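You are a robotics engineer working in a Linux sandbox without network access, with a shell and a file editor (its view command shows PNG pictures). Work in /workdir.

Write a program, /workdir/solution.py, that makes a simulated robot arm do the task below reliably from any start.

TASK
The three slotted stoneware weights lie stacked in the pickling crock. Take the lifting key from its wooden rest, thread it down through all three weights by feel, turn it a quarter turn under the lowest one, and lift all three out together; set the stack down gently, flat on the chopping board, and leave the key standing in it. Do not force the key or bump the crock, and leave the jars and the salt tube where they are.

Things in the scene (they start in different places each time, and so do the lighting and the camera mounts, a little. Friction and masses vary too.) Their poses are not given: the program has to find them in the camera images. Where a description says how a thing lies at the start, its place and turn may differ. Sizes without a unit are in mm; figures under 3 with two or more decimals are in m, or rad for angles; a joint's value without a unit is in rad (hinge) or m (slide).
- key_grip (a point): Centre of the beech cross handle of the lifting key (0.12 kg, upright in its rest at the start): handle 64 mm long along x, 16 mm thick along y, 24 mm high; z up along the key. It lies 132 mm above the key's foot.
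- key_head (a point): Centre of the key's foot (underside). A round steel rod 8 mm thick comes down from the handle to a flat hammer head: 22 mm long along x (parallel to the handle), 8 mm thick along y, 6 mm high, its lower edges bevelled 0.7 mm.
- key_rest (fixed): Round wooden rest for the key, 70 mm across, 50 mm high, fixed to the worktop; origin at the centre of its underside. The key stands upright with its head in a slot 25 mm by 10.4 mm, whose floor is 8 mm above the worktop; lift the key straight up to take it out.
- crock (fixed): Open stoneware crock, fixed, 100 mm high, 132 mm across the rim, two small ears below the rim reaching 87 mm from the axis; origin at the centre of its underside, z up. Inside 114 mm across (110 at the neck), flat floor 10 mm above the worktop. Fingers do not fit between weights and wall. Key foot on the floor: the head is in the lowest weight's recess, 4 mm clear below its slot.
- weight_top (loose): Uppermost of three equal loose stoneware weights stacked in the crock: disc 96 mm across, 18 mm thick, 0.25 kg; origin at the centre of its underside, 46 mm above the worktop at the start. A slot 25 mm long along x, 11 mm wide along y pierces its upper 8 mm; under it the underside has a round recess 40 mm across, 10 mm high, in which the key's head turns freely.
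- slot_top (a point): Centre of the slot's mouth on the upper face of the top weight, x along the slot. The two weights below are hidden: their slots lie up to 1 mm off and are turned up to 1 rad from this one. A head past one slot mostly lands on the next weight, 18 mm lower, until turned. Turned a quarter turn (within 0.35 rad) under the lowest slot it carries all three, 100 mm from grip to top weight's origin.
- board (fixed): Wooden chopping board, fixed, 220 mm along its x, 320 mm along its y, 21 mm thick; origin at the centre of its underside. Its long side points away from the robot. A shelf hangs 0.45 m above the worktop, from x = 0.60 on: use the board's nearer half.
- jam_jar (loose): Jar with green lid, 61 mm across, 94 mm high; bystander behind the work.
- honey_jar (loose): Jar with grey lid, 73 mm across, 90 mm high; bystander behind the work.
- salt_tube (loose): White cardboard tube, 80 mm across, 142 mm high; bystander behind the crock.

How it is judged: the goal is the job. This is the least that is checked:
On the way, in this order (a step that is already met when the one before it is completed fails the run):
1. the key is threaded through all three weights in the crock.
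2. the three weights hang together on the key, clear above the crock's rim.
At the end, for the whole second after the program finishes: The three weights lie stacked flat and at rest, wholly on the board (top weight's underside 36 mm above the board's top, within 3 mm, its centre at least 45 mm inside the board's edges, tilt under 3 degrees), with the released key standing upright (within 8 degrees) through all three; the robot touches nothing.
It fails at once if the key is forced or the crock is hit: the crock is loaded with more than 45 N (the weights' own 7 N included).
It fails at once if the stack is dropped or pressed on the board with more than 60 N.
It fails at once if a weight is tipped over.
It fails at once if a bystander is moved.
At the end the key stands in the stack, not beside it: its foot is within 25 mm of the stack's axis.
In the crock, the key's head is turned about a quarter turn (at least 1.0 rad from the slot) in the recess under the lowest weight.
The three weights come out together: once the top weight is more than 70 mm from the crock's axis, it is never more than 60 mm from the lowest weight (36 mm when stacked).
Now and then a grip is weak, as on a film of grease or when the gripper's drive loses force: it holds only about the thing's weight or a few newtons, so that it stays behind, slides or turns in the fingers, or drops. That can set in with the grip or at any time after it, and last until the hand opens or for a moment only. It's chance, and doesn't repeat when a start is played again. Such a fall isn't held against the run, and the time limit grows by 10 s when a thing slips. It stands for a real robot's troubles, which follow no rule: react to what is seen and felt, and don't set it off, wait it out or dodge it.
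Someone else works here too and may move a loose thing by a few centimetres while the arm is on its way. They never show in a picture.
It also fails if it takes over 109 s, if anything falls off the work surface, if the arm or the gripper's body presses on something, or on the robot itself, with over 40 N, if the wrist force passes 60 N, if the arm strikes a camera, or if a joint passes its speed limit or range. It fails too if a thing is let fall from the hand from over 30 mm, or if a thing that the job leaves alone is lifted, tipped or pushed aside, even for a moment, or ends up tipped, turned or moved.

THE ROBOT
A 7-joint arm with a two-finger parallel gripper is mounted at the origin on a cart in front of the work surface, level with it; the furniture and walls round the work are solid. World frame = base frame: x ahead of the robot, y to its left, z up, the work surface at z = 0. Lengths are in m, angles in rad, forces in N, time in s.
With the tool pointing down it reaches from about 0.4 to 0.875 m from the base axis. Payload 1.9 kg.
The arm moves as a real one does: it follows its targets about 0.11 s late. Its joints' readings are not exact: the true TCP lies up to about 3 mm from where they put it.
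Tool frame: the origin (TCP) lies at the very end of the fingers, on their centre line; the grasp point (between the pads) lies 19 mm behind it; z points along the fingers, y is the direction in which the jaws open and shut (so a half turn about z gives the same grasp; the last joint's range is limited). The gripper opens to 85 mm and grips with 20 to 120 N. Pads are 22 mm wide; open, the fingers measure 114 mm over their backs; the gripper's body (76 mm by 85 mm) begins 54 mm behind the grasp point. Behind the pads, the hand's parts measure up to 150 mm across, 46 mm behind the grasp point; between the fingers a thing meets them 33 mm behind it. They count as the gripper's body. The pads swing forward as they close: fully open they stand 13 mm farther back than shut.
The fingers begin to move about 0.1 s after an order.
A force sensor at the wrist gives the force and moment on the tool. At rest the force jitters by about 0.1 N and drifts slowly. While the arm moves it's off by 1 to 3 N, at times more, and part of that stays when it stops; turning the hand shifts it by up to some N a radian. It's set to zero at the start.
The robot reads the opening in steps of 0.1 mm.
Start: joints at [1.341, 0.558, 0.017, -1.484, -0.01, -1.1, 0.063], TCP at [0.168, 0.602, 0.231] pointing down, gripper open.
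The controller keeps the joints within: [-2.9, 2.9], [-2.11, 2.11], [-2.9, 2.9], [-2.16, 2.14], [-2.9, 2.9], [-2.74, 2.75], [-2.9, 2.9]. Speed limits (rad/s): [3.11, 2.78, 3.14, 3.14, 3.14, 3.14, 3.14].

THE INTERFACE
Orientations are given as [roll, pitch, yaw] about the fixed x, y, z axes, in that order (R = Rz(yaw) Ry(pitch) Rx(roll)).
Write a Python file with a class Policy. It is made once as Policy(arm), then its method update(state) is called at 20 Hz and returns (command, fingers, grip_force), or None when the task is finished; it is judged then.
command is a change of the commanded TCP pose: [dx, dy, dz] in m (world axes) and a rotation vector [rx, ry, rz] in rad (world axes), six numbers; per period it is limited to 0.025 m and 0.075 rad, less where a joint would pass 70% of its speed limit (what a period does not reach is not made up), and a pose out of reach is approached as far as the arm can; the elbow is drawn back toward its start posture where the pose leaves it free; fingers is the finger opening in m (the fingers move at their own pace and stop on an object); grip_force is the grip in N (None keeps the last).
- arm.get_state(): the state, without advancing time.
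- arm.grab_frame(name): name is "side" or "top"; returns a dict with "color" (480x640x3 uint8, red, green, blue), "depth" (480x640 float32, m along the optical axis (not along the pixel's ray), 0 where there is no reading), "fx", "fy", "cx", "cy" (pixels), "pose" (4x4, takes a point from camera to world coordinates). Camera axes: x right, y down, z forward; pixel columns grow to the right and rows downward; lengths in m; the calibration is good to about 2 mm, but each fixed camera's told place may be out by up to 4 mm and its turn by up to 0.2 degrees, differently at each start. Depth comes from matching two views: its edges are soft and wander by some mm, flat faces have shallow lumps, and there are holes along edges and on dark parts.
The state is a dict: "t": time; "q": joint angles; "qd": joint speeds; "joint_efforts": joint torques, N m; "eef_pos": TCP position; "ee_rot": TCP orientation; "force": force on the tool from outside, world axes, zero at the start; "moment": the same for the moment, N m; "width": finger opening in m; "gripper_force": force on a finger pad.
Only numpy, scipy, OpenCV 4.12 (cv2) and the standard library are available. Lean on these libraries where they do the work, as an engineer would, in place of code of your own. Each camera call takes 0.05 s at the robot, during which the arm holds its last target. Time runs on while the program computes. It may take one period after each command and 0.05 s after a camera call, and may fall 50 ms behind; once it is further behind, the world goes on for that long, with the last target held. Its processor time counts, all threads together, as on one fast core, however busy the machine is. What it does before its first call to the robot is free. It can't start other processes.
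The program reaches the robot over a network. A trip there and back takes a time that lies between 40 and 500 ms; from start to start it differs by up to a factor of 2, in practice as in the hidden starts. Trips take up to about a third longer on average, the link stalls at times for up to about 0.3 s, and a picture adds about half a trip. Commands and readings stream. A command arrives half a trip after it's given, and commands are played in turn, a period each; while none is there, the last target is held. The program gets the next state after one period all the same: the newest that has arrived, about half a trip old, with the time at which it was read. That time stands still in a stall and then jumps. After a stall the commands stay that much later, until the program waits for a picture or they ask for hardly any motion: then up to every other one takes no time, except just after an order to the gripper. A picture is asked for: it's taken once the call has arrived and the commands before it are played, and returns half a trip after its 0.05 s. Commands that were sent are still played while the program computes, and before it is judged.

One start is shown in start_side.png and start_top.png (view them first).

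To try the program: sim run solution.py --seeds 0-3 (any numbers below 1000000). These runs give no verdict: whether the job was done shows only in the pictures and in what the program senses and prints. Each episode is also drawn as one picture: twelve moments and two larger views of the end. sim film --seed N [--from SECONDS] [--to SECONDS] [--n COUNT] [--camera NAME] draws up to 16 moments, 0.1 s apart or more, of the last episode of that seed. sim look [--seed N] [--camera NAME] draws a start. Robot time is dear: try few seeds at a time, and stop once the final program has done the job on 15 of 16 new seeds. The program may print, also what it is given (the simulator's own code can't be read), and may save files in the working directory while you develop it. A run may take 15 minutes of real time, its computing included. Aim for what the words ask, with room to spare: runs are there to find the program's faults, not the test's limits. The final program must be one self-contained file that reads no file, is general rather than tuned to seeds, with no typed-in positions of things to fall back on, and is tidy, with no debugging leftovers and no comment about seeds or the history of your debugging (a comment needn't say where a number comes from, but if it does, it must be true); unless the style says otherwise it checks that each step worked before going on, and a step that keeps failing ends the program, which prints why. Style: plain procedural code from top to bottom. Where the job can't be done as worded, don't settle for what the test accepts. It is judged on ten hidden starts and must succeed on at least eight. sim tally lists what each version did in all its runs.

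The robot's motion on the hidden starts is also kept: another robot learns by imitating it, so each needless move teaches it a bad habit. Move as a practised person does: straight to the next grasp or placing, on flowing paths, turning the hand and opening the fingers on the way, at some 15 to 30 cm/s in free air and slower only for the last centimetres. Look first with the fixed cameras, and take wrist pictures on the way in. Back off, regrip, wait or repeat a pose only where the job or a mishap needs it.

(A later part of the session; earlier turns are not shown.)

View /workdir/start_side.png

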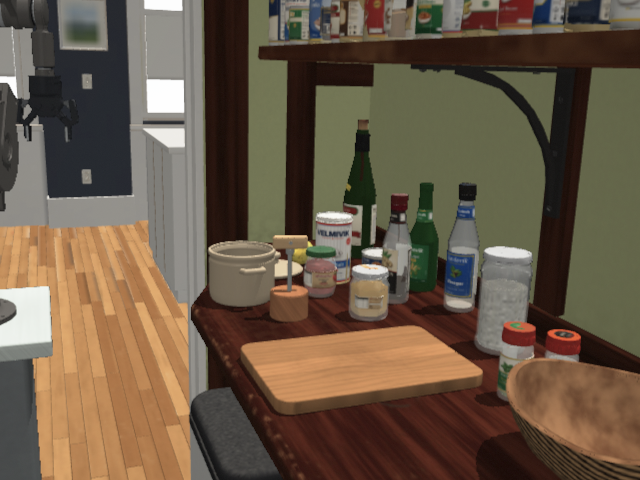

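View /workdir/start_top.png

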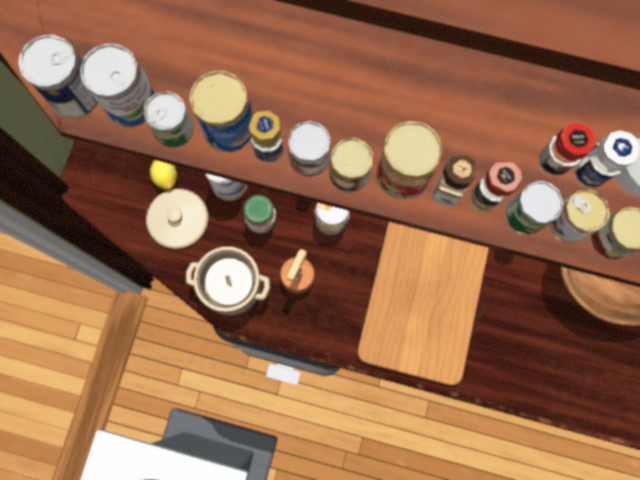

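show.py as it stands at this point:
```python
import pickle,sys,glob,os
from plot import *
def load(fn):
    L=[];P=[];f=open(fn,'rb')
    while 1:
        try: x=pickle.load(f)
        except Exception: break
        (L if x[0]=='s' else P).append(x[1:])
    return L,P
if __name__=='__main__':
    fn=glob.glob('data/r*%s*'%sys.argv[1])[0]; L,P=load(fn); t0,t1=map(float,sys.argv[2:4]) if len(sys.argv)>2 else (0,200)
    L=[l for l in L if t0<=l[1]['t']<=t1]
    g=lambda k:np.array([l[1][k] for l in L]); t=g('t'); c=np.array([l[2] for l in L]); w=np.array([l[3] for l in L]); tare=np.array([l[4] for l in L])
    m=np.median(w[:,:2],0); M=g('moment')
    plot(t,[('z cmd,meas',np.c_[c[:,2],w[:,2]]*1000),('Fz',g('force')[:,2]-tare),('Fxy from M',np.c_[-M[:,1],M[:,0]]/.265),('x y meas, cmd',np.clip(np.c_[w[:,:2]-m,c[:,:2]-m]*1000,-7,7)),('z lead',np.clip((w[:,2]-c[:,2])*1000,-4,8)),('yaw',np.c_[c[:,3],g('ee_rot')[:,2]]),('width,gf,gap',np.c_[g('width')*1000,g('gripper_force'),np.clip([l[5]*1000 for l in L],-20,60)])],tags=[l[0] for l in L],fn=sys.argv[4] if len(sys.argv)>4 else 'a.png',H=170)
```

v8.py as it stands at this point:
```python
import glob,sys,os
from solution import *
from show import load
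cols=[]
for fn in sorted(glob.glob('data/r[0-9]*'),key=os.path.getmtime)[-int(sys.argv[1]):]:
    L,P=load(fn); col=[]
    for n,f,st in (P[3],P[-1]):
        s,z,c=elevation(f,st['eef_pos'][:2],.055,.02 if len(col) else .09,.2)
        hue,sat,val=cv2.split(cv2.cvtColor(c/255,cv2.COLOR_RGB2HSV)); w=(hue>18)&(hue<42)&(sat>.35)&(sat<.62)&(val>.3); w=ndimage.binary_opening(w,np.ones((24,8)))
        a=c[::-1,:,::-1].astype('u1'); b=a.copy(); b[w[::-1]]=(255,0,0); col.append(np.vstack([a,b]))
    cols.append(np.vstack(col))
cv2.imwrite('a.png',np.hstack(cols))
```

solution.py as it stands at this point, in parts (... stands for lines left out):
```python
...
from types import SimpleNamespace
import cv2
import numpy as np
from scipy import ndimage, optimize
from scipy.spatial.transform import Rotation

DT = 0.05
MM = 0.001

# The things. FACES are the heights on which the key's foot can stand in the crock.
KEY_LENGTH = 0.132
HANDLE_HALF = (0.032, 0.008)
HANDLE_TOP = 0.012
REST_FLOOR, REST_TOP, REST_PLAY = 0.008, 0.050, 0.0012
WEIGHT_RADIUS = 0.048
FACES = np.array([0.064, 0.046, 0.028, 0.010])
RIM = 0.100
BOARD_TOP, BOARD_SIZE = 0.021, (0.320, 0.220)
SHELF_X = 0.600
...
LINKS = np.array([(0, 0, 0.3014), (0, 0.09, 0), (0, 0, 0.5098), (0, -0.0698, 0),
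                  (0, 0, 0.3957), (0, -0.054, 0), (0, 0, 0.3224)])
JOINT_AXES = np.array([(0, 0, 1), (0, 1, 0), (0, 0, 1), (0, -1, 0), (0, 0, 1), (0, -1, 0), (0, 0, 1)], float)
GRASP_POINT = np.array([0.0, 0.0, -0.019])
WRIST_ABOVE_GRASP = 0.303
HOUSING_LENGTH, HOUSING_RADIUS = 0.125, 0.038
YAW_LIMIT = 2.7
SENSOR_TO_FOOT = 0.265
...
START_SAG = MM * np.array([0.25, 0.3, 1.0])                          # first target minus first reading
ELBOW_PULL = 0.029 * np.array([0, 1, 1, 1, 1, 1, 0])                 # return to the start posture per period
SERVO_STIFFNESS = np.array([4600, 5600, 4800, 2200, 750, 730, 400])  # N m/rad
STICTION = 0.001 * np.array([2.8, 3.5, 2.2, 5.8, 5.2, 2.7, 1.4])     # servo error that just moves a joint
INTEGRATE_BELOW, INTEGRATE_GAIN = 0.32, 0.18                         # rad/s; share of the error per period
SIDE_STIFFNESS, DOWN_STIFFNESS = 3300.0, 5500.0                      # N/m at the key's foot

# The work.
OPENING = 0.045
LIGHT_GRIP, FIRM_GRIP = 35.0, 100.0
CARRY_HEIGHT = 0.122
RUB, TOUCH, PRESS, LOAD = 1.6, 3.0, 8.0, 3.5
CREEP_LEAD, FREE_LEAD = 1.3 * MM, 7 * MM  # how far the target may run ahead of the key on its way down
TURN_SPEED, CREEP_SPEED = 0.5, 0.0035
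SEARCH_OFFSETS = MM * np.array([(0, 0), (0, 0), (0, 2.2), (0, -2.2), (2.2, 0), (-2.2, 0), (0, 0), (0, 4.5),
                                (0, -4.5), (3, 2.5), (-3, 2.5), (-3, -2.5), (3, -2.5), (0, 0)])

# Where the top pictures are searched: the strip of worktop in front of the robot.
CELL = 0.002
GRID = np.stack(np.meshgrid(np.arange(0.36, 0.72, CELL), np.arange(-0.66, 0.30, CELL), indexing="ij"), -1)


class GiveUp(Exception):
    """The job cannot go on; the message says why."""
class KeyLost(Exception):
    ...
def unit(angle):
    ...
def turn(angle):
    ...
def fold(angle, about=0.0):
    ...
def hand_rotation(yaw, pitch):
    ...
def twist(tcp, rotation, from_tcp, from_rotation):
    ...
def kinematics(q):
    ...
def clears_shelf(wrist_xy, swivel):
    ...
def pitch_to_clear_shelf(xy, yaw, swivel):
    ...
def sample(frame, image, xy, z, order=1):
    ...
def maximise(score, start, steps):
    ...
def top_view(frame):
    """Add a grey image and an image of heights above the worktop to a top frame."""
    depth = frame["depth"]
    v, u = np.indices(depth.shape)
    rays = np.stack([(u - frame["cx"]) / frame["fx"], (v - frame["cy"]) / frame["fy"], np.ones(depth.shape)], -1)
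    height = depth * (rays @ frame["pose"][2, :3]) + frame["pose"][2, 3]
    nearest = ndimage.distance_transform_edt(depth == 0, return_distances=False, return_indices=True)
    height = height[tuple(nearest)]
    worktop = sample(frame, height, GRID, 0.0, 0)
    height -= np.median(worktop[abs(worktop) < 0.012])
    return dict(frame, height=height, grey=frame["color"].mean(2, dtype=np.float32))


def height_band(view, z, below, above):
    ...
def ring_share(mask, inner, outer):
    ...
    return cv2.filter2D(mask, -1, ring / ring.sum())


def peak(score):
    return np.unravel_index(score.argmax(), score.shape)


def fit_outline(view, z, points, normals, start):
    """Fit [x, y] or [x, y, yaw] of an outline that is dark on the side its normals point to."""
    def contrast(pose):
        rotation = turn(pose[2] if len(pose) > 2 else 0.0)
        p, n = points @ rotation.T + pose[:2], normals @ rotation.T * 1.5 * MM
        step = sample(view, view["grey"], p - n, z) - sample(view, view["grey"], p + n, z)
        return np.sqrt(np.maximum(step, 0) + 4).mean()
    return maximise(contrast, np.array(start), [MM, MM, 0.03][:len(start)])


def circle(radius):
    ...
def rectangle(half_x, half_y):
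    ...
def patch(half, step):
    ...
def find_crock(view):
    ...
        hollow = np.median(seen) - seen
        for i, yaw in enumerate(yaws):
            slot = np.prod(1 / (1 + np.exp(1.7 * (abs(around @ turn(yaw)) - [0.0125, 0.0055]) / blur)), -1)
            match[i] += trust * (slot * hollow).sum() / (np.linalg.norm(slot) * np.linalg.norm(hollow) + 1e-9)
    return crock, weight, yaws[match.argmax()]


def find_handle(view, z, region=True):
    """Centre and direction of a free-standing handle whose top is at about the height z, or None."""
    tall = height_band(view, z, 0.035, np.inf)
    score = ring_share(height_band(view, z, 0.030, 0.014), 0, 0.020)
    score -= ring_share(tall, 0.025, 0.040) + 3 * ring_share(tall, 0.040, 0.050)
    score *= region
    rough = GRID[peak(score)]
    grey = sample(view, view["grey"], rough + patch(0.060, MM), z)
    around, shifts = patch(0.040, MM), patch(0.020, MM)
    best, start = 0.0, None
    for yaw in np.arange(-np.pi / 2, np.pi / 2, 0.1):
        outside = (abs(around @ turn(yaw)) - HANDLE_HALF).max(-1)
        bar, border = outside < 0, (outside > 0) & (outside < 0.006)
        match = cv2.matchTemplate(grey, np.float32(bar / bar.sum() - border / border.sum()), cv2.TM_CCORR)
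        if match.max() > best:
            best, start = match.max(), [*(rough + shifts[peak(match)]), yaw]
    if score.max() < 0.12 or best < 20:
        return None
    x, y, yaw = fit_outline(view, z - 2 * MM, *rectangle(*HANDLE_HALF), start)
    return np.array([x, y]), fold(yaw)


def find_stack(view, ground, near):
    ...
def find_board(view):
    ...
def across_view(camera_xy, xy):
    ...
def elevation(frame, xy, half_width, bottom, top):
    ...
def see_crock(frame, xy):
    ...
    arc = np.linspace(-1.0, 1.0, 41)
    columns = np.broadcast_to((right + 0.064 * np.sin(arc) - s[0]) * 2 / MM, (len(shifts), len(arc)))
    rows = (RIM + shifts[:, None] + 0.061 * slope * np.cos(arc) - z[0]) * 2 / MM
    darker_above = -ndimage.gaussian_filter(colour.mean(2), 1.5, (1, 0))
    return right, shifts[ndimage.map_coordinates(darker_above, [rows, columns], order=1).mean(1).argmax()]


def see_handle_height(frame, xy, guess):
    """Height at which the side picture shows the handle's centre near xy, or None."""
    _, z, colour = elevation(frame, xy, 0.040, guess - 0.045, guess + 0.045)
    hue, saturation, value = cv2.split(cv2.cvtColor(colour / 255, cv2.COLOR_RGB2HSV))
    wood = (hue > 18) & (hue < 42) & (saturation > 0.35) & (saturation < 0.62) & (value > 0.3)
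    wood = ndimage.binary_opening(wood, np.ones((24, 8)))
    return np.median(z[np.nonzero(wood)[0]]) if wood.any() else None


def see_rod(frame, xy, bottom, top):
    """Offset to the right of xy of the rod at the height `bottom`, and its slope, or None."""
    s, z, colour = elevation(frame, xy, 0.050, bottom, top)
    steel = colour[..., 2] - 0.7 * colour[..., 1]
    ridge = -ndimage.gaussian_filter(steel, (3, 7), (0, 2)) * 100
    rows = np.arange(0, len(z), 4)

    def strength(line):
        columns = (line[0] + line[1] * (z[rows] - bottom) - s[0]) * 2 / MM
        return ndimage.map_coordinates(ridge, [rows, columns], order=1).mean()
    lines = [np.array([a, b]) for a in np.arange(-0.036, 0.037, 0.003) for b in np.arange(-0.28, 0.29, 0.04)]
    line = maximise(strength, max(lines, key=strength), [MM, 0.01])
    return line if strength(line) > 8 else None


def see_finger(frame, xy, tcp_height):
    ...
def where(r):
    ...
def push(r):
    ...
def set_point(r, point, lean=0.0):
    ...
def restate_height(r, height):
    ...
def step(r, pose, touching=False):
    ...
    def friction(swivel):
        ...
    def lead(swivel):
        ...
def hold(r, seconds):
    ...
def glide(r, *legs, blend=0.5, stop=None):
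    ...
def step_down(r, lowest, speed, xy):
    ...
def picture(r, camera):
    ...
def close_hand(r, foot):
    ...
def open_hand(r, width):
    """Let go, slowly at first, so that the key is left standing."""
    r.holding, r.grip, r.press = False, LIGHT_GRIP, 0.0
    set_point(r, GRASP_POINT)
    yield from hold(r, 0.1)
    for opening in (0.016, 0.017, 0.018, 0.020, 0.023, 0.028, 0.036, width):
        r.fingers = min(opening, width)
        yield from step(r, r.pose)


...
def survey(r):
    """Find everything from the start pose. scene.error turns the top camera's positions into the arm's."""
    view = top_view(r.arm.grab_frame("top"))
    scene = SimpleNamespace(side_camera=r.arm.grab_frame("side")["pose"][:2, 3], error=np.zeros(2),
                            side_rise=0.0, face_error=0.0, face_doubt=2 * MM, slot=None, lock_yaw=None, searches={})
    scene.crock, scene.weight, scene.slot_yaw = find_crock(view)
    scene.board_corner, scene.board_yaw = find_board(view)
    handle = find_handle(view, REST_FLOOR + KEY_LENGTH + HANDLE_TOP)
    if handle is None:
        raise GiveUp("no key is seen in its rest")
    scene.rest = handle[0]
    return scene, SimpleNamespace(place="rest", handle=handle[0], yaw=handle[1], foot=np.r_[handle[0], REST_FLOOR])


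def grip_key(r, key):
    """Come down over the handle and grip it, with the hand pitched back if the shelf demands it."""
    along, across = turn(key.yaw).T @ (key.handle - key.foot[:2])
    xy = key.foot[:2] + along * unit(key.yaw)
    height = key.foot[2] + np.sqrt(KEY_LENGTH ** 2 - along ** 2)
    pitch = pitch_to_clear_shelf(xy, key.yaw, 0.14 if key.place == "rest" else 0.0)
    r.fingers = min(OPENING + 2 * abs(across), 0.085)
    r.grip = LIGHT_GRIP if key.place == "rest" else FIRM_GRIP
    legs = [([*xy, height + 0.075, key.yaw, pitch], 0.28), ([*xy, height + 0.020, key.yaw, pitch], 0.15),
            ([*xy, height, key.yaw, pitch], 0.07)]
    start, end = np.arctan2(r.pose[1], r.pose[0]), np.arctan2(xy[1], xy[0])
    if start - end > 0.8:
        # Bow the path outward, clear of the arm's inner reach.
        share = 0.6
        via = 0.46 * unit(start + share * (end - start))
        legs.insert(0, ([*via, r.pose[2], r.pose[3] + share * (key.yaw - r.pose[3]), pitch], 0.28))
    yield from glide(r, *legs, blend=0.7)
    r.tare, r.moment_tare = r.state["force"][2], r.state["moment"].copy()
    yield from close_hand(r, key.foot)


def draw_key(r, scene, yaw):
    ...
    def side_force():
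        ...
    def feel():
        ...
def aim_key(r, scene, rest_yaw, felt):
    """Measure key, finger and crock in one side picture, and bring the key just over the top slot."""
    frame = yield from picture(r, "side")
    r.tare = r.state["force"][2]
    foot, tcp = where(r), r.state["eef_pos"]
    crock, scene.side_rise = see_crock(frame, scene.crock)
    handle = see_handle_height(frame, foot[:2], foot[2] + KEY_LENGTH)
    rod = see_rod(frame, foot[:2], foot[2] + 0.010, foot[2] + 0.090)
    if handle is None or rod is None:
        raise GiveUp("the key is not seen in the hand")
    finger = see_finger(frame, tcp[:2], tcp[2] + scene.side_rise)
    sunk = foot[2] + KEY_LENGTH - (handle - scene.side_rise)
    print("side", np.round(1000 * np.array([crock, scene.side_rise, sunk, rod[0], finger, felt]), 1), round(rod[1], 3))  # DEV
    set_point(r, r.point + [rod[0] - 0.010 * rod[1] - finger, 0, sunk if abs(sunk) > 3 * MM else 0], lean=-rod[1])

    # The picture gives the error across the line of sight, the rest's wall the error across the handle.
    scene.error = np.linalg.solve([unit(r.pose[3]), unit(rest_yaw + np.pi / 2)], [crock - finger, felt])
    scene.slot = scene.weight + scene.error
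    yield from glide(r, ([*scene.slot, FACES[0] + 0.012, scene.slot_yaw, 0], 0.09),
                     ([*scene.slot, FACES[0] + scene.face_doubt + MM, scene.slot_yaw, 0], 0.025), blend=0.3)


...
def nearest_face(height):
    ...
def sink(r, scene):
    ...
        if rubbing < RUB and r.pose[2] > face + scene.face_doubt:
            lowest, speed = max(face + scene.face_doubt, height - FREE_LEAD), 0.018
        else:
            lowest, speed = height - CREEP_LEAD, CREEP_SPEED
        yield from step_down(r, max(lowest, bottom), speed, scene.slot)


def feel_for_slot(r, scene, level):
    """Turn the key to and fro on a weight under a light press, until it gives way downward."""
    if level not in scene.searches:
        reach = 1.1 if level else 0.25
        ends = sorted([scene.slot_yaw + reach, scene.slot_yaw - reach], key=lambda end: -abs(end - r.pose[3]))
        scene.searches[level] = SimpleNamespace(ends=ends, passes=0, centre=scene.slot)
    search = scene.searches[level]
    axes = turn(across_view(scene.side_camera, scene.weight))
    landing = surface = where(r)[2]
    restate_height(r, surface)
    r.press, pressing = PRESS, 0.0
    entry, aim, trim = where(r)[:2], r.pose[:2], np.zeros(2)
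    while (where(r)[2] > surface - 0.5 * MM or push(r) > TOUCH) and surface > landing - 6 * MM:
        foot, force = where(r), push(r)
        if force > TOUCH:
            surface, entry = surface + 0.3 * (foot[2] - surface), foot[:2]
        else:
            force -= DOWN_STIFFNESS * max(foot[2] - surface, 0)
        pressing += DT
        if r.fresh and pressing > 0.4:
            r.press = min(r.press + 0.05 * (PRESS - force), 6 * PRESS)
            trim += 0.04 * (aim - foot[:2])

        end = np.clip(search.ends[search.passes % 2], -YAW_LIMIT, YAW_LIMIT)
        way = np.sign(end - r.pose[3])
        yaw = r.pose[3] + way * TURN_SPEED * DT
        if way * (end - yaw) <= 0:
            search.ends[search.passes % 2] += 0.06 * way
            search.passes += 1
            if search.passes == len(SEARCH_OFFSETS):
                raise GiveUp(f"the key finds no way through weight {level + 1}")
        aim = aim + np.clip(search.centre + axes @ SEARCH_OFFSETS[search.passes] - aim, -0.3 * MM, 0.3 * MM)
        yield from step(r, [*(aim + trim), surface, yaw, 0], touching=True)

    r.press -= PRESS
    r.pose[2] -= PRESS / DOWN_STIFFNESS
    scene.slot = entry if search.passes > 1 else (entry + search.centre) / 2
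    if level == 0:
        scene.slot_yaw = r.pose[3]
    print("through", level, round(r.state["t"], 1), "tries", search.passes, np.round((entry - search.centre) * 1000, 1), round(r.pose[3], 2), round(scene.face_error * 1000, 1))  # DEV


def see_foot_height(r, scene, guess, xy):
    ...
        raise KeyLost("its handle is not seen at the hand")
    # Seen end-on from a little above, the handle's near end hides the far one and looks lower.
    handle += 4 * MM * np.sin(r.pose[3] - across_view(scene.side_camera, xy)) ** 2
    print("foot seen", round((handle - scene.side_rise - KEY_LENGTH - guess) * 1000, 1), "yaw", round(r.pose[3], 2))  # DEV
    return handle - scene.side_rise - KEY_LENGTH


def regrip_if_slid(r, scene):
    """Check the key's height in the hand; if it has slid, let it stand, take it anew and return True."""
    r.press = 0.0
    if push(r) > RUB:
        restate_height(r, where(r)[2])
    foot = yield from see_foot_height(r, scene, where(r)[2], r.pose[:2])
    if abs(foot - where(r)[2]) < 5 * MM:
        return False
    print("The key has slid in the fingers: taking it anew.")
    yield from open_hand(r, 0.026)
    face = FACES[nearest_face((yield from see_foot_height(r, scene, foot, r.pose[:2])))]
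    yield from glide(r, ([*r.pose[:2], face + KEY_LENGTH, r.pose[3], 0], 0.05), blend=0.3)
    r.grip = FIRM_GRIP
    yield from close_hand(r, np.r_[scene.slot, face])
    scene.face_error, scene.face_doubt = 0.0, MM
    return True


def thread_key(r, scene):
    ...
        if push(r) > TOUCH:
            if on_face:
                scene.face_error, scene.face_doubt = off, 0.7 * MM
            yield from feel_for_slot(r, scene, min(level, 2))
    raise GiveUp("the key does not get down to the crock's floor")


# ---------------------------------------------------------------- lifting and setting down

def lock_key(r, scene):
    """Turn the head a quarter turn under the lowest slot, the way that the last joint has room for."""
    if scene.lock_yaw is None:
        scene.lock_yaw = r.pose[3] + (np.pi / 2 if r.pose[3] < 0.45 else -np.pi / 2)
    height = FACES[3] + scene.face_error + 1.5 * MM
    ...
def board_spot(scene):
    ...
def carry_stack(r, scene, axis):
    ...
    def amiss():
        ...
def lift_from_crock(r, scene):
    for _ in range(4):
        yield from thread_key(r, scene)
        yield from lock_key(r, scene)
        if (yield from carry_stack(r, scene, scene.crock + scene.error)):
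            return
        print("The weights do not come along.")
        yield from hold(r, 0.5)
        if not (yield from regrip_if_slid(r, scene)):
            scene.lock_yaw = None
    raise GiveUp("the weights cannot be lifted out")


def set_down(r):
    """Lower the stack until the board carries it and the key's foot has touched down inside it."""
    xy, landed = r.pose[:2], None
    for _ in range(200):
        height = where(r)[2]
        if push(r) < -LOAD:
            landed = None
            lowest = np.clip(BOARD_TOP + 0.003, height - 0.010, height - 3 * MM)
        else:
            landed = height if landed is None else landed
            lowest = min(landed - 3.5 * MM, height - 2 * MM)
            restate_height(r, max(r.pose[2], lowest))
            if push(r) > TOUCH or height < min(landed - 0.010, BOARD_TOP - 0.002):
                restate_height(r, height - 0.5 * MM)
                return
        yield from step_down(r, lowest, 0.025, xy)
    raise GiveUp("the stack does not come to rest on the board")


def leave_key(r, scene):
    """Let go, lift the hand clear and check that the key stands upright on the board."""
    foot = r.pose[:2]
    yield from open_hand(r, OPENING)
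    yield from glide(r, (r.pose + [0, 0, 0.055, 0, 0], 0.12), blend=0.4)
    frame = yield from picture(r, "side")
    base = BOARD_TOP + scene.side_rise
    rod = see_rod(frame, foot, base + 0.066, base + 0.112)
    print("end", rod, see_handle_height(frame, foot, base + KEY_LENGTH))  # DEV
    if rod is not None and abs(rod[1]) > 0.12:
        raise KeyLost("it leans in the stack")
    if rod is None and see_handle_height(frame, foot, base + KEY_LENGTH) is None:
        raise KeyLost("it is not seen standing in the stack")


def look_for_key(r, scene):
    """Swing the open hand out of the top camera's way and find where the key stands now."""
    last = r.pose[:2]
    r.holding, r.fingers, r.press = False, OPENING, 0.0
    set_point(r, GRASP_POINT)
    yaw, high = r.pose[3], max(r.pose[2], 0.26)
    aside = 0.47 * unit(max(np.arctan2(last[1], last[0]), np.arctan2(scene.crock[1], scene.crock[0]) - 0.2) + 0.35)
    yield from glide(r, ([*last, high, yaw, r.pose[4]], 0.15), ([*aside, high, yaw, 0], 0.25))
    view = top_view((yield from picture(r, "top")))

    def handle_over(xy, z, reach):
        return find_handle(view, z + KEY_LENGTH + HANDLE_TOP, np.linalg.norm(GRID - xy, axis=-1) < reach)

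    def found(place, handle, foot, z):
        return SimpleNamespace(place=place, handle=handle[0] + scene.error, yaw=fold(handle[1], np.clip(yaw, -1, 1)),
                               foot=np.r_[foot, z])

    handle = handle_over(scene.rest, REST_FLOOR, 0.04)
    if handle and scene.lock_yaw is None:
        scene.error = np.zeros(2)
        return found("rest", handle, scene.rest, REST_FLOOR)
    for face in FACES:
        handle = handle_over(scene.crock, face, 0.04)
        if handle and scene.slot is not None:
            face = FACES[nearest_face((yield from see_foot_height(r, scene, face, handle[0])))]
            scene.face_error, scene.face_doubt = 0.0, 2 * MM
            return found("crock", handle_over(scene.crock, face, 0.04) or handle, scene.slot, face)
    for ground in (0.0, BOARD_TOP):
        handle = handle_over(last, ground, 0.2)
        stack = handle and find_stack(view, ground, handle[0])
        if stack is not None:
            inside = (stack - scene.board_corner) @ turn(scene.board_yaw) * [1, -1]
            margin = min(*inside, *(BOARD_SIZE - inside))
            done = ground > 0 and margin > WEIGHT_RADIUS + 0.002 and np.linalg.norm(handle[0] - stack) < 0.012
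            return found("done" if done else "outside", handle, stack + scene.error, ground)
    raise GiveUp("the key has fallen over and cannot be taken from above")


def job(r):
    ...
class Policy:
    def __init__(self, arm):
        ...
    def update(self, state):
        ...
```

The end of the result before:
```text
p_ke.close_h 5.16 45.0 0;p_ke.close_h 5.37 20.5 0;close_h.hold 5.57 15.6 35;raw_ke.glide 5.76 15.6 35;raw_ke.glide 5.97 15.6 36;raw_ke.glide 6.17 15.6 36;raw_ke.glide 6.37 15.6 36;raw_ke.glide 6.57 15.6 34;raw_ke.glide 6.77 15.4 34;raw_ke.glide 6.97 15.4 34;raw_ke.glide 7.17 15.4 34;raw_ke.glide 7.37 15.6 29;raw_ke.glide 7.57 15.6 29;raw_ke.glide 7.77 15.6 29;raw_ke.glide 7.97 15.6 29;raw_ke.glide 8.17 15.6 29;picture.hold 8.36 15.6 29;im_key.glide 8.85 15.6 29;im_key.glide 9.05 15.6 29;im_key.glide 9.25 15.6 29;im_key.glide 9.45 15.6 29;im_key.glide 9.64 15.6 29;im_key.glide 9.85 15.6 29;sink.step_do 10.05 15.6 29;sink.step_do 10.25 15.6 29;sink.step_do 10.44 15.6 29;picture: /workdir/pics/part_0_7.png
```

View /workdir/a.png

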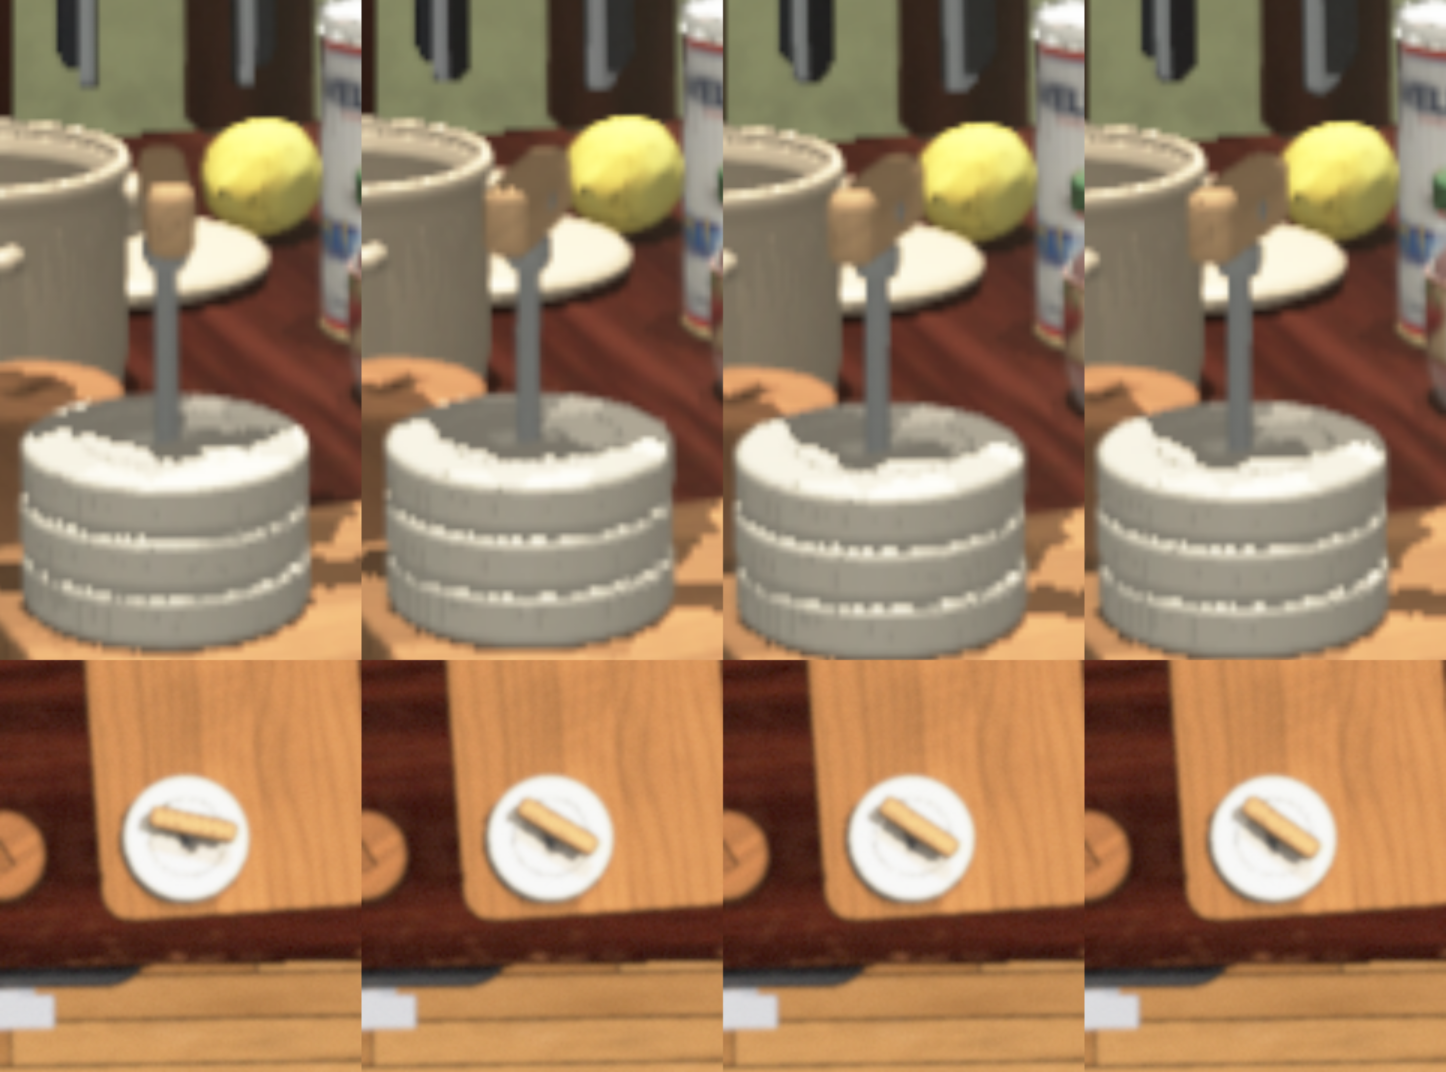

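```bash
cd /workdir; python3 - <<'E'
s=open('solution.py').read()
def R(a,b,n=1):
    global s
    assert s.count(a)>=1,a
    s=s.replace(a,b)
# pictures
R('''    """Add a grey image and an image of heights above the worktop to a top frame."""''','''    """Add images of brightness, warmth of colour and height above the worktop to a top frame."""''')
R('''    return dict(frame, height=height, grey=frame["color"].mean(2, dtype=np.float32))''','''    colour = np.float32(frame["color"])
    return dict(frame, height=height, grey=colour.mean(2), warmth=colour[..., 0] - colour[..., 2])''')
R("def fit_outline(view, z, points, normals, start):",'def fit_outline(view, z, points, normals, start, image="grey"):')
R('sample(view, view["grey"], p - n, z) - sample(view, view["grey"], p + n, z)','sample(view, view[image], p - n, z) - sample(view, view[image], p + n, z)')
R('''def find_handle(view, z, region=True):
    """Centre and direction of a free-standing handle whose top is at about the height z, or None."""
''','''def find_handle(view, foot_height, image, region=True):
    """Centre and direction of the handle of a key standing at about foot_height, or None.

    The beech stands out by its "grey" level over the rest, by its "warmth" over the white weights.
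    """
    z = foot_height + KEY_LENGTH + HANDLE_TOP
''')
R('''    grey = sample(view, view["grey"], rough''','''    seen = sample(view, view[image], rough''');R("cv2.matchTemplate(grey,","cv2.matchTemplate(seen,")
R("*rectangle(*HANDLE_HALF), start)","*rectangle(*HANDLE_HALF), start, image)")
R("find_handle(view, REST_FLOOR + KEY_LENGTH + HANDLE_TOP)",'find_handle(view, REST_FLOOR, "grey")')
R('''    def handle_over(xy, z, reach):
        return find_handle(view, z + KEY_LENGTH + HANDLE_TOP, np.linalg''','''    def handle_over(xy, z, reach, image="warmth"):
        return find_handle(view, z, image, np.linalg''')
R("handle_over(scene.rest, REST_FLOOR, 0.04)",'handle_over(scene.rest, REST_FLOOR, 0.04, "grey")')
R("def see_rod(frame, xy, bottom, top):","def see_rod(frame, xy, bottom, top, mix):")
R('''    steel = colour[..., 2] - 0.7 * colour[..., 1]
    ridge = -ndimage.gaussian_filter(steel,''','''    ridge = -ndimage.gaussian_filter(colour @ mix,''')
R("foot[2] + 0.010, foot[2] + 0.090)","foot[2] + 0.010, foot[2] + 0.090, STEEL_ON_WALL)")
R("base + 0.066, base + 0.112)","base + 0.066, base + 0.112, STEEL_ON_CLUTTER)")
R("# Where the top pictures","""# Mixes of red, green and blue in which the steel rod is brighter than what lies behind it.
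STEEL_ON_WALL, STEEL_ON_CLUTTER = (0.0, -0.7, 1.0), (-1.0, 0.0, 1.0)

# Where the top pictures""")
R("1.3 * MM, 7 * MM","1.3 * MM, 4 * MM")
# threading
a=s.index("def sink("); b=s.index("def feel_for_slot")
s=s[:a]+'''def weak_drive(r):
    return r.state["gripper_force"] < 0.6 * FIRM_GRIP


def sink(r, scene):
    """Lower the key through all the slots it fits, creeping at each face, until it is held up or nears the floor.

    False if the hand goes down against a steady small force: then it is sliding down the handle.
    """
    faces = FACES + scene.face_error
    bottom, rubbing, last_free = faces[3] + 1.5 * MM, 0.0, where(r)[2]
    for _ in range(600):
        height = where(r)[2]
        if push(r) > TOUCH or height < bottom + 0.5 * MM:
            return True
        rubbing += 0.3 * (push(r) - rubbing)
        if rubbing < RUB:
            last_free = height
        elif height < last_free - 3 * MM:
            return False
        above_face = faces[faces < height + scene.face_doubt + 0.5 * MM].max() + scene.face_doubt
        if max(rubbing, push(r)) < RUB and r.pose[2] > above_face:
            lowest, speed = max(above_face, height - FREE_LEAD), 0.012
        else:
            lowest, speed = height - CREEP_LEAD, CREEP_SPEED
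        yield from step_down(r, max(lowest, bottom), speed, scene.slot)
    raise GiveUp("the arm does not follow downward")


'''+s[b:]
R('''until it gives way downward."""''','''until it drops into the slot.

    False if the hand sinks although the press stays on: then it is sliding down the handle.
    """''')
R('''    while (where(r)[2] > surface - 0.5 * MM or push(r) > TOUCH) and surface > landing - 6 * MM:
''','''    while where(r)[2] > surface - 0.5 * MM or push(r) > TOUCH:
        if surface < landing - 2.5 * MM or weak_drive(r):
            return False
''')
R("round(scene.face_error * 1000, 1))  # DEV\n","round(scene.face_error * 1000, 1))  # DEV\n    return True\n")
a=s.index("def regrip_if_slid("); b=s.index("# ---------------------------------------------------------------- lifting")
s=s[:a]+'''def has_slid(r, scene):
    """Whether a side picture shows the handle higher or lower in the fingers than it should be."""
    height = where(r)[2]
    return abs((yield from see_foot_height(r, scene, height, r.pose[:2])) - where(r)[2]) > 5 * MM


def regrip(r, scene):
    """Let the key stand between the loosened fingers, and take it anew at the right height."""
    print("The grip is not holding: taking the key anew.")
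    foot = where(r)
    r.pose[2] = max(r.pose[2], foot[2])
    yield from open_hand(r, 0.024)
    face = FACES[nearest_face((yield from see_foot_height(r, scene, foot[2], foot[:2])))]
    yield from glide(r, ([*r.pose[:2], face + KEY_LENGTH, r.pose[3], 0], 0.05), blend=0.3)
    r.tare, r.grip = r.state["force"][2] - KEY_WEIGHT, FIRM_GRIP
    yield from close_hand(r, np.r_[foot[:2], face])
    scene.face_error, scene.face_doubt = 0.0, MM


def thread_key(r, scene):
    """Work the key down until its head is in the recess under the lowest weight."""
    for _ in range(20):
        firm = (yield from sink(r, scene)) and not weak_drive(r)
        level = nearest_face(where(r)[2])
        off = where(r)[2] - FACES[level]
        if firm and level == 3:
            if off < 5 * MM and not (yield from has_slid(r, scene)):
                return
        elif firm and abs(off) < 5 * MM:
            scene.face_error, scene.face_doubt = off, 0.7 * MM
            if (yield from feel_for_slot(r, scene, level)):
                continue
        yield from regrip(r, scene)
    raise GiveUp("the key does not get down to the crock's floor")


'''+s[b:]
R("KEY_LENGTH = 0.132","KEY_LENGTH, KEY_WEIGHT = 0.132, 1.2")
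R('''        if not (yield from regrip_if_slid(r, scene)):
            scene.lock_yaw = None
''','''        if (yield from has_slid(r, scene)):
            yield from regrip(r, scene)
        else:
            scene.lock_yaw = None
''')
R("lowest = min(landed - 3.5 * MM, height - 2 * MM)","lowest = min(landed - 3.5 * MM, height - CREEP_LEAD)")
R("                restate_height(r, height - 0.5 * MM)\n","                r.pose[2] = height + 0.2 * MM\n")
R('''    r.holding, r.grip, r.press = False, LIGHT_GRIP, 0.0
''','''    r.holding, r.press = False, 0.0
''')
R("(0.016, 0.017, 0.018, 0.020, 0.023, 0.028, 0.036, width)","(0.015, 0.0155, 0.016, 0.0165, 0.017, 0.018, 0.021, 0.028, 0.036, width)")
R("    r.tare, r.moment_tare = r.state[\"force\"][2], r","    r.tare, r.moment_tare = r.state[\"force\"][2] - KEY_WEIGHT, r")
open('solution.py','w').write(s)
E
cat > t2.py <<'E'
import glob,os
from solution import *
from show import load
np.set_printoptions(precision=3,suppress=True,linewidth=170)
for fn in sorted(glob.glob('data/r[0-9]*'),key=os.path.getmtime):
    L,P=load(fn); gf=[l[1]['gripper_force'] for l in L if 'sink' in l[0] or 'carry' in l[0]] or [0]
    out=[]
    for n,f,st in P[4:]:
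        if n=='side': out.append(see_rod(f,st['eef_pos'][:2],.021+.066,.021+.112,STEEL_ON_CLUTTER))
        else:
            v=top_view(f); 
            for g in (0,.021):
                h=find_handle(v,g,'warmth',np.linalg.norm(GRID-[.48,-.35],axis=-1)<.2); print('   top',g,h,h and find_stack(v,g,h[0]))
    f,st=P[2][1:]; s,z,c=elevation(f,st['eef_pos'][:2],.05,.05,.28); hsv=cv2.cvtColor(c/255,cv2.COLOR_RGB2HSV)
    k=int((st['eef_pos'][2]+.019-.05)*2000)
    print(fn,round(min(gf)),out,'handle',np.median(hsv[k-8:k+8,135:150].reshape(-1,3),0),'crock sat',np.percentile(hsv[:95,20:180,1],[50,99]))
E
python3 t2.py; python3 mt.py 32
```

```text
data/r21302636.pkl 0 [] handle [31.918  0.45   0.816] crock sat [0.299 0.306]
data/r21302595.pkl 0 [] handle [31.538  0.421  0.559] crock sat [0.275 0.283]
data/r22346878.pkl 98 [array([-0.001, -0.001])] handle [31.974  0.449  0.828] crock sat [0.299 0.306]
data/r22346892.pkl 98 [array([-0.001,  0.   ])] handle [32.319  0.393  0.554] crock sat [0.248 0.26 ]
data/r22346952.pkl 98 [array([-0.004,  0.001])] handle [29.133  0.396  0.592] crock sat [0.24  0.249]
data/r22346838.pkl 98 [array([-0.005,  0.   ])] handle [32.529  0.406  0.719] crock sat [0.245 0.252]
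data/r22668394.pkl 98 [array([-0.002, -0.   ])] handle [29.209  0.397  0.592] crock sat [0.24  0.249]
data/r22668452.pkl 98 [array([-0.001, -0.   ])] handle [31.905  0.449  0.827] crock sat [0.299 0.306]
data/r22668451.pkl 98 [array([-0.002,  0.   ])] handle [31.499  0.431  0.542] crock sat [0.302 0.312]
data/r22669196.pkl 98 [array([-0.001,  0.001])] handle [30.107  0.395  0.643] crock sat [0.235 0.243]
data/r22756926.pkl 98 [array([-0.002,  0.   ])] handle [32.42   0.432  0.601] crock sat [0.296 0.305]
data/r22756778.pkl 98 [array([-0.003,  0.018])] handle [46.68   0.324  0.553] crock sat [0.258 0.27 ]
data/r22756653.pkl 98 [array([ 0.003, -0.   ])] handle [29.67   0.448  0.72 ] crock sat [0.321 0.327]
data/r22811299.pkl 28 [] handle [32.218  0.388  0.519] crock sat [0.238 0.247]
data/r22812847.pkl 98 [array([-0.003,  0.   ])] handle [32.978  0.407  0.557] crock sat [0.237 0.247]
data/r22810567.pkl 98 [array([0.003, 0.   ])] handle [30.716  0.409  0.785] crock sat [0.254 0.261]
   top 0 (array([ 0.498, -0.316]), np.float64(1.3407613715438198)) None
   top 0.021 (array([ 0.496, -0.315]), np.float64(1.3373360118314461)) [ 0.496 -0.315]
   top 0 (array([ 0.497, -0.318]), np.float64(1.013919561119316)) None
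   top 0.021 (array([ 0.495, -0.317]), np.float64(1.0135388029792112)) [ 0.496 -0.317]
   top 0 (array([ 0.496, -0.318]), np.float64(0.9560247189923761)) None
   top 0.021 (array([ 0.494, -0.317]), np.float64(0.9587002035018592)) [ 0.496 -0.317]
   top 0 (array([ 0.496, -0.318]), np.float64(0.9263171003155781)) None
   top 0.021 (array([ 0.494, -0.317]), np.float64(0.9297658383754177)) [ 0.496 -0.317]
data/r22756760.pkl 97 [array([-0.004, -0.013]), array([-0.005,  0.   ]), array([-0.009,  0.   ]), array([-0.009, -0.   ])] handle [32.551  0.403  0.537] crock sat [0.238 0.247]
data/r22852172.pkl 98 [array([-0.003,  0.   ])] handle [32.339  0.424  0.502] crock sat [0.281 0.288]
0 3 23.2 34 26 1.43 3 ['0', '0', '0', '0', '1'] {'glide': 0, 'step_down': 34, 'feel_for_slot': 34, 'hold': 0}
11 3 19.7 33 48 1.42 4 ['1', '0'] {'glide': 0, 'step_down': 12, 'feel_for_slot': 33, 'hold': 0}
12 3 43.6 14 42 1.42 4 ['1', '5'] {'glide': 0, 'step_down': 8, 'feel_for_slot': 14, 'hold': 0}
14 3 34.1 35 16 1.43 2 ['0', '1', '3'] {'glide': 0, 'step_down': 24, 'feel_for_slot': 35, 'hold': 0}
17 3 25.8 31 13 1.43 5 ['0', '0', '0', '1'] {'glide': 0, 'step_down': 13, 'feel_for_slot': 31, 'hold': 0}
22 3 44.2 23 29 1.42 3 ['1', '1', '3', '3'] {'glide': 0, 'step_down': 23, 'feel_for_slot': 17, 'hold': 0}
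27 3 42.1 20 26 1.43 3 ['2', '6', '0'] {'glide': 0, 'step_down': 9, 'feel_for_slot': 20, 'hold': 0}
31 3 22.8 37 15 1.47 2 ['2', '0'] {'glide': 0, 'step_down': 7, 'feel_for_slot': 37, 'hold': 0}
done 1.0 time 25.3 44.2 peak [22.  32.8 37. ] gap 10.0 lock 1.42
```

```bash
cd /workdir; python3 mt.py s11; python3 show.py model 1 16 a.png; python3 mt.py s31; python3 show.py model 1 16 b.png; python3 -c "
import cv2,numpy as np
k=lambda a:np.vstack([a[:340],a[510:1020]])
cv2.imwrite('a.png',np.vstack([k(cv2.imread(f)) for f in ('a.png','b.png')]))"
```

View /workdir/a.png

```text
(11, 3, 19.7, 33, 48, np.float64(1.42), 4, ['1', '0'], {'glide': 0, 'step_down': 12, 'feel_for_slot': 33, 'hold': 0})
(31, 3, 22.8, 37, 15, np.float64(1.47), 2, ['2', '0'], {'glide': 0, 'step_down': 7, 'feel_for_slot': 37, 'hold': 0})
```

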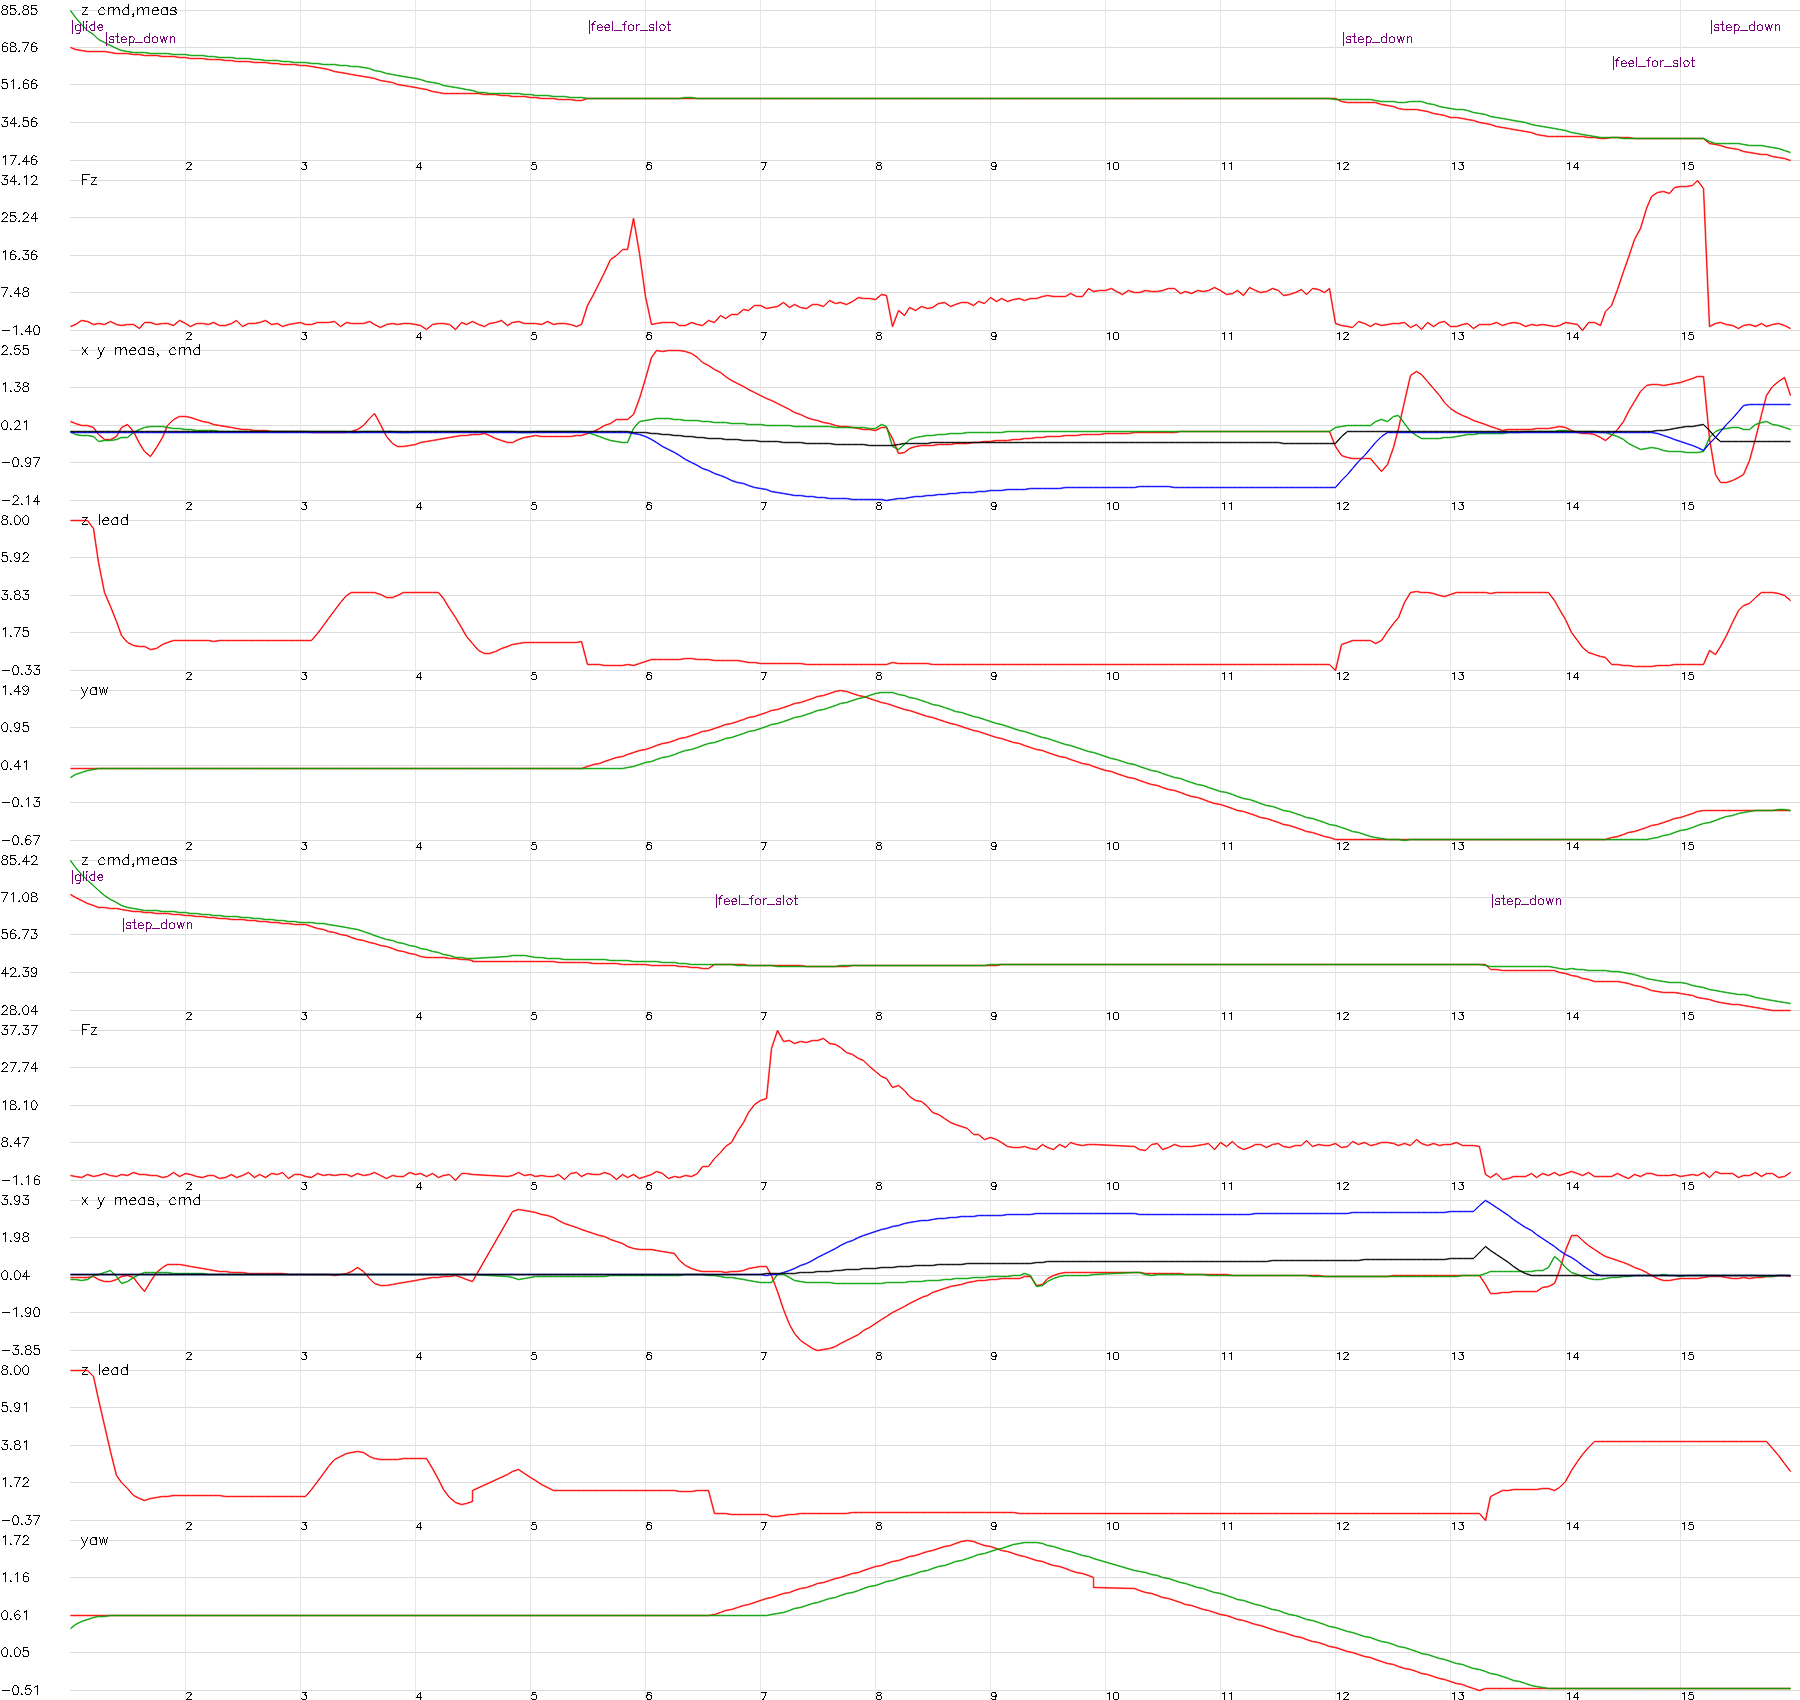

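```bash
cd /workdir; python3 - <<'E'
s=open('solution.py').read()
def R(a,b,n=1):
    global s
    assert s.count(a)>=1,a
    s=s.replace(a,b)
a=s.index("        above_face = "); b=s.index('    raise GiveUp("the arm does not')
s=s[:a]+'''        room = height - faces[faces < height + scene.face_doubt + 0.5 * MM].max() - scene.face_doubt
        free = max(rubbing, push(r)) < RUB
        lead = np.clip(CREEP_LEAD + 0.55 * room * free, CREEP_LEAD, FREE_LEAD)
        yield from step_down(r, max(height - lead, bottom), lead / 0.35, scene.slot)
'''+s[b:]
R("TURN_SPEED, CREEP_SPEED = 0.5, 0.0035","TURN_SPEED = 0.5")
R("r.press, pressing = PRESS, 0.0","r.press, pressing = P0, 0.0"); R("TURN_SPEED = 0.5","TURN_SPEED = 0.5\nP0 = 6.0")
R('''def see_handle_height(frame, xy, guess):
    """Height at which the side picture shows the handle's centre near xy, or None."""
    _, z, colour = elevation(frame, xy, 0.040, guess - 0.045, guess + 0.045)
    hue, saturation, value = cv2.split(cv2.cvtColor(colour / 255, cv2.COLOR_RGB2HSV))
    wood = (hue > 18) & (hue < 42) & (saturation > 0.35) & (saturation < 0.62) & (value > 0.3)
''','''def see_handle_height(frame, xy, guess):
    """Height at which the side picture shows the handle's centre, over the crock near xy, or None."""
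    stoneware = cv2.cvtColor(elevation(frame, xy, 0.030, RIM - 0.006, RIM + 0.004)[2] / 255, cv2.COLOR_RGB2HSV)
    dull = np.median(stoneware[..., 1])
    _, z, colour = elevation(frame, xy, 0.040, guess - 0.045, guess + 0.045)
    hue, saturation, value = cv2.split(cv2.cvtColor(colour / 255, cv2.COLOR_RGB2HSV))
    wood = (hue > 18) & (hue < 42) & (saturation > dull + 0.07) & (saturation < dull + 0.32) & (value > 0.25)
''')
a=s.index('    print("end"'); b=s.index("def look_for_key")
s=s[:a]+'''    print("end", rod)  # DEV
    if rod is None or abs(rod[1]) > 0.12:
        raise KeyLost("it is not seen standing upright in the stack")


'''+s[b:]
open('solution.py','w').write(s)
E
python3 mt.py 64; python3 mt.py 64 CREEP_LEAD=.001 P0=5
```

```text
4 3 41.0 23 8 1.42 6 ['1', '4', '0'] {'glide': 0, 'step_down': 10, 'feel_for_slot': 23, 'hold': 0}
5 3 26.0 31 26 1.43 3 ['1', '1'] {'glide': 0, 'step_down': 11, 'feel_for_slot': 31, 'hold': 0}
7 3 26.2 34 29 1.42 5 ['2', '2', '0'] {'glide': 0, 'step_down': 19, 'feel_for_slot': 34, 'hold': 0}
12 3 43.1 15 42 1.42 4 ['1', '5'] {'glide': 0, 'step_down': 8, 'feel_for_slot': 15, 'hold': 0}
21 3 25.1 36 27 1.43 4 ['1', '1'] {'glide': 0, 'step_down': 14, 'feel_for_slot': 36, 'hold': 0}
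22 2 90.0 23 33 0.73 3 ['5'] {'glide': 0, 'step_down': 10, 'feel_for_slot': 23}
23 3 27.2 29 32 1.43 4 ['1', '1'] {'glide': 0, 'step_down': 15, 'feel_for_slot': 29, 'hold': 0}
27 3 41.3 20 26 1.43 3 ['2', '6', '0', '0'] {'glide': 0, 'step_down': 12, 'feel_for_slot': 20, 'hold': 0}
33 3 18.2 30 26 1.48 2 ['2', '4', '0', '0', '0', '0'] {'glide': 0, 'step_down': 14, 'feel_for_slot': 30, 'hold': 0}
36 3 21.4 28 36 1.42 2 ['1', '0'] {'glide': 0, 'step_down': 7, 'feel_for_slot': 28, 'hold': 0}
43 3 35.0 33 23 1.49 2 ['0', '4'] {'glide': 0, 'step_down': 9, 'feel_for_slot': 33, 'hold': 0}
52 3 26.6 31 31 1.42 3 ['1', '2'] {'glide': 0, 'step_down': 12, 'feel_for_slot': 31, 'hold': 0}
57 3 19.4 31 20 1.43 4 ['1', '0'] {'glide': 0, 'step_down': 13, 'feel_for_slot': 31, 'hold': 0}
58 3 73.4 33 42 1.44 6 ['1', '6', '2', '6'] {'glide': 0, 'step_down': 23, 'feel_for_slot': 33, 'hold': 0}
done 0.984375 time 24.4 90.0 peak [23.  30.7 36. ] gap 8.0 lock 0.73
3 3 43.7 30 34 1.42 4 ['1', '6'] {'glide': 0, 'step_down': 17, 'feel_for_slot': 30, 'hold': 0}
7 3 27.4 30 29 1.42 5 ['2', '2', '0'] {'glide': 0, 'step_down': 19, 'feel_for_slot': 30, 'hold': 0}
12 3 43.3 14 42 1.42 4 ['1', '5'] {'glide': 0, 'step_down': 6, 'feel_for_slot': 14, 'hold': 0}
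16 3 40.6 18 28 1.42 4 ['5'] {'glide': 0, 'step_down': 9, 'feel_for_slot': 18, 'hold': 0}
21 3 26.4 36 26 1.43 4 ['1', '2'] {'glide': 0, 'step_down': 13, 'feel_for_slot': 36, 'hold': 0}
22 2 90.0 22 33 0.23 3 ['5'] {'glide': 0, 'step_down': 7, 'feel_for_slot': 22}
27 3 42.7 18 26 1.43 3 ['2', '6', '0'] {'glide': 0, 'step_down': 10, 'feel_for_slot': 18, 'hold': 0}
33 3 21.7 35 31 1.43 2 ['2', '0', '0', '0', '1'] {'glide': 0, 'step_down': 14, 'feel_for_slot': 35, 'hold': 0}
43 3 35.6 29 23 1.52 2 ['0', '4'] {'glide': 0, 'step_down': 7, 'feel_for_slot': 29, 'hold': 0}
53 3 22.6 50 52 1.49 2 ['2', '0', '0', '0', '0', '1'] {'glide': 0, 'step_down': 42, 'feel_for_slot': 50, 'hold': 0}
57 3 20.1 35 20 1.42 4 ['1', '0'] {'glide': 0, 'step_down': 10, 'feel_for_slot': 35, 'hold': 0}
done 0.984375 time 24.9 90.0 peak [19.5 28.4 50. ] gap 7.0 lock 0.23
```

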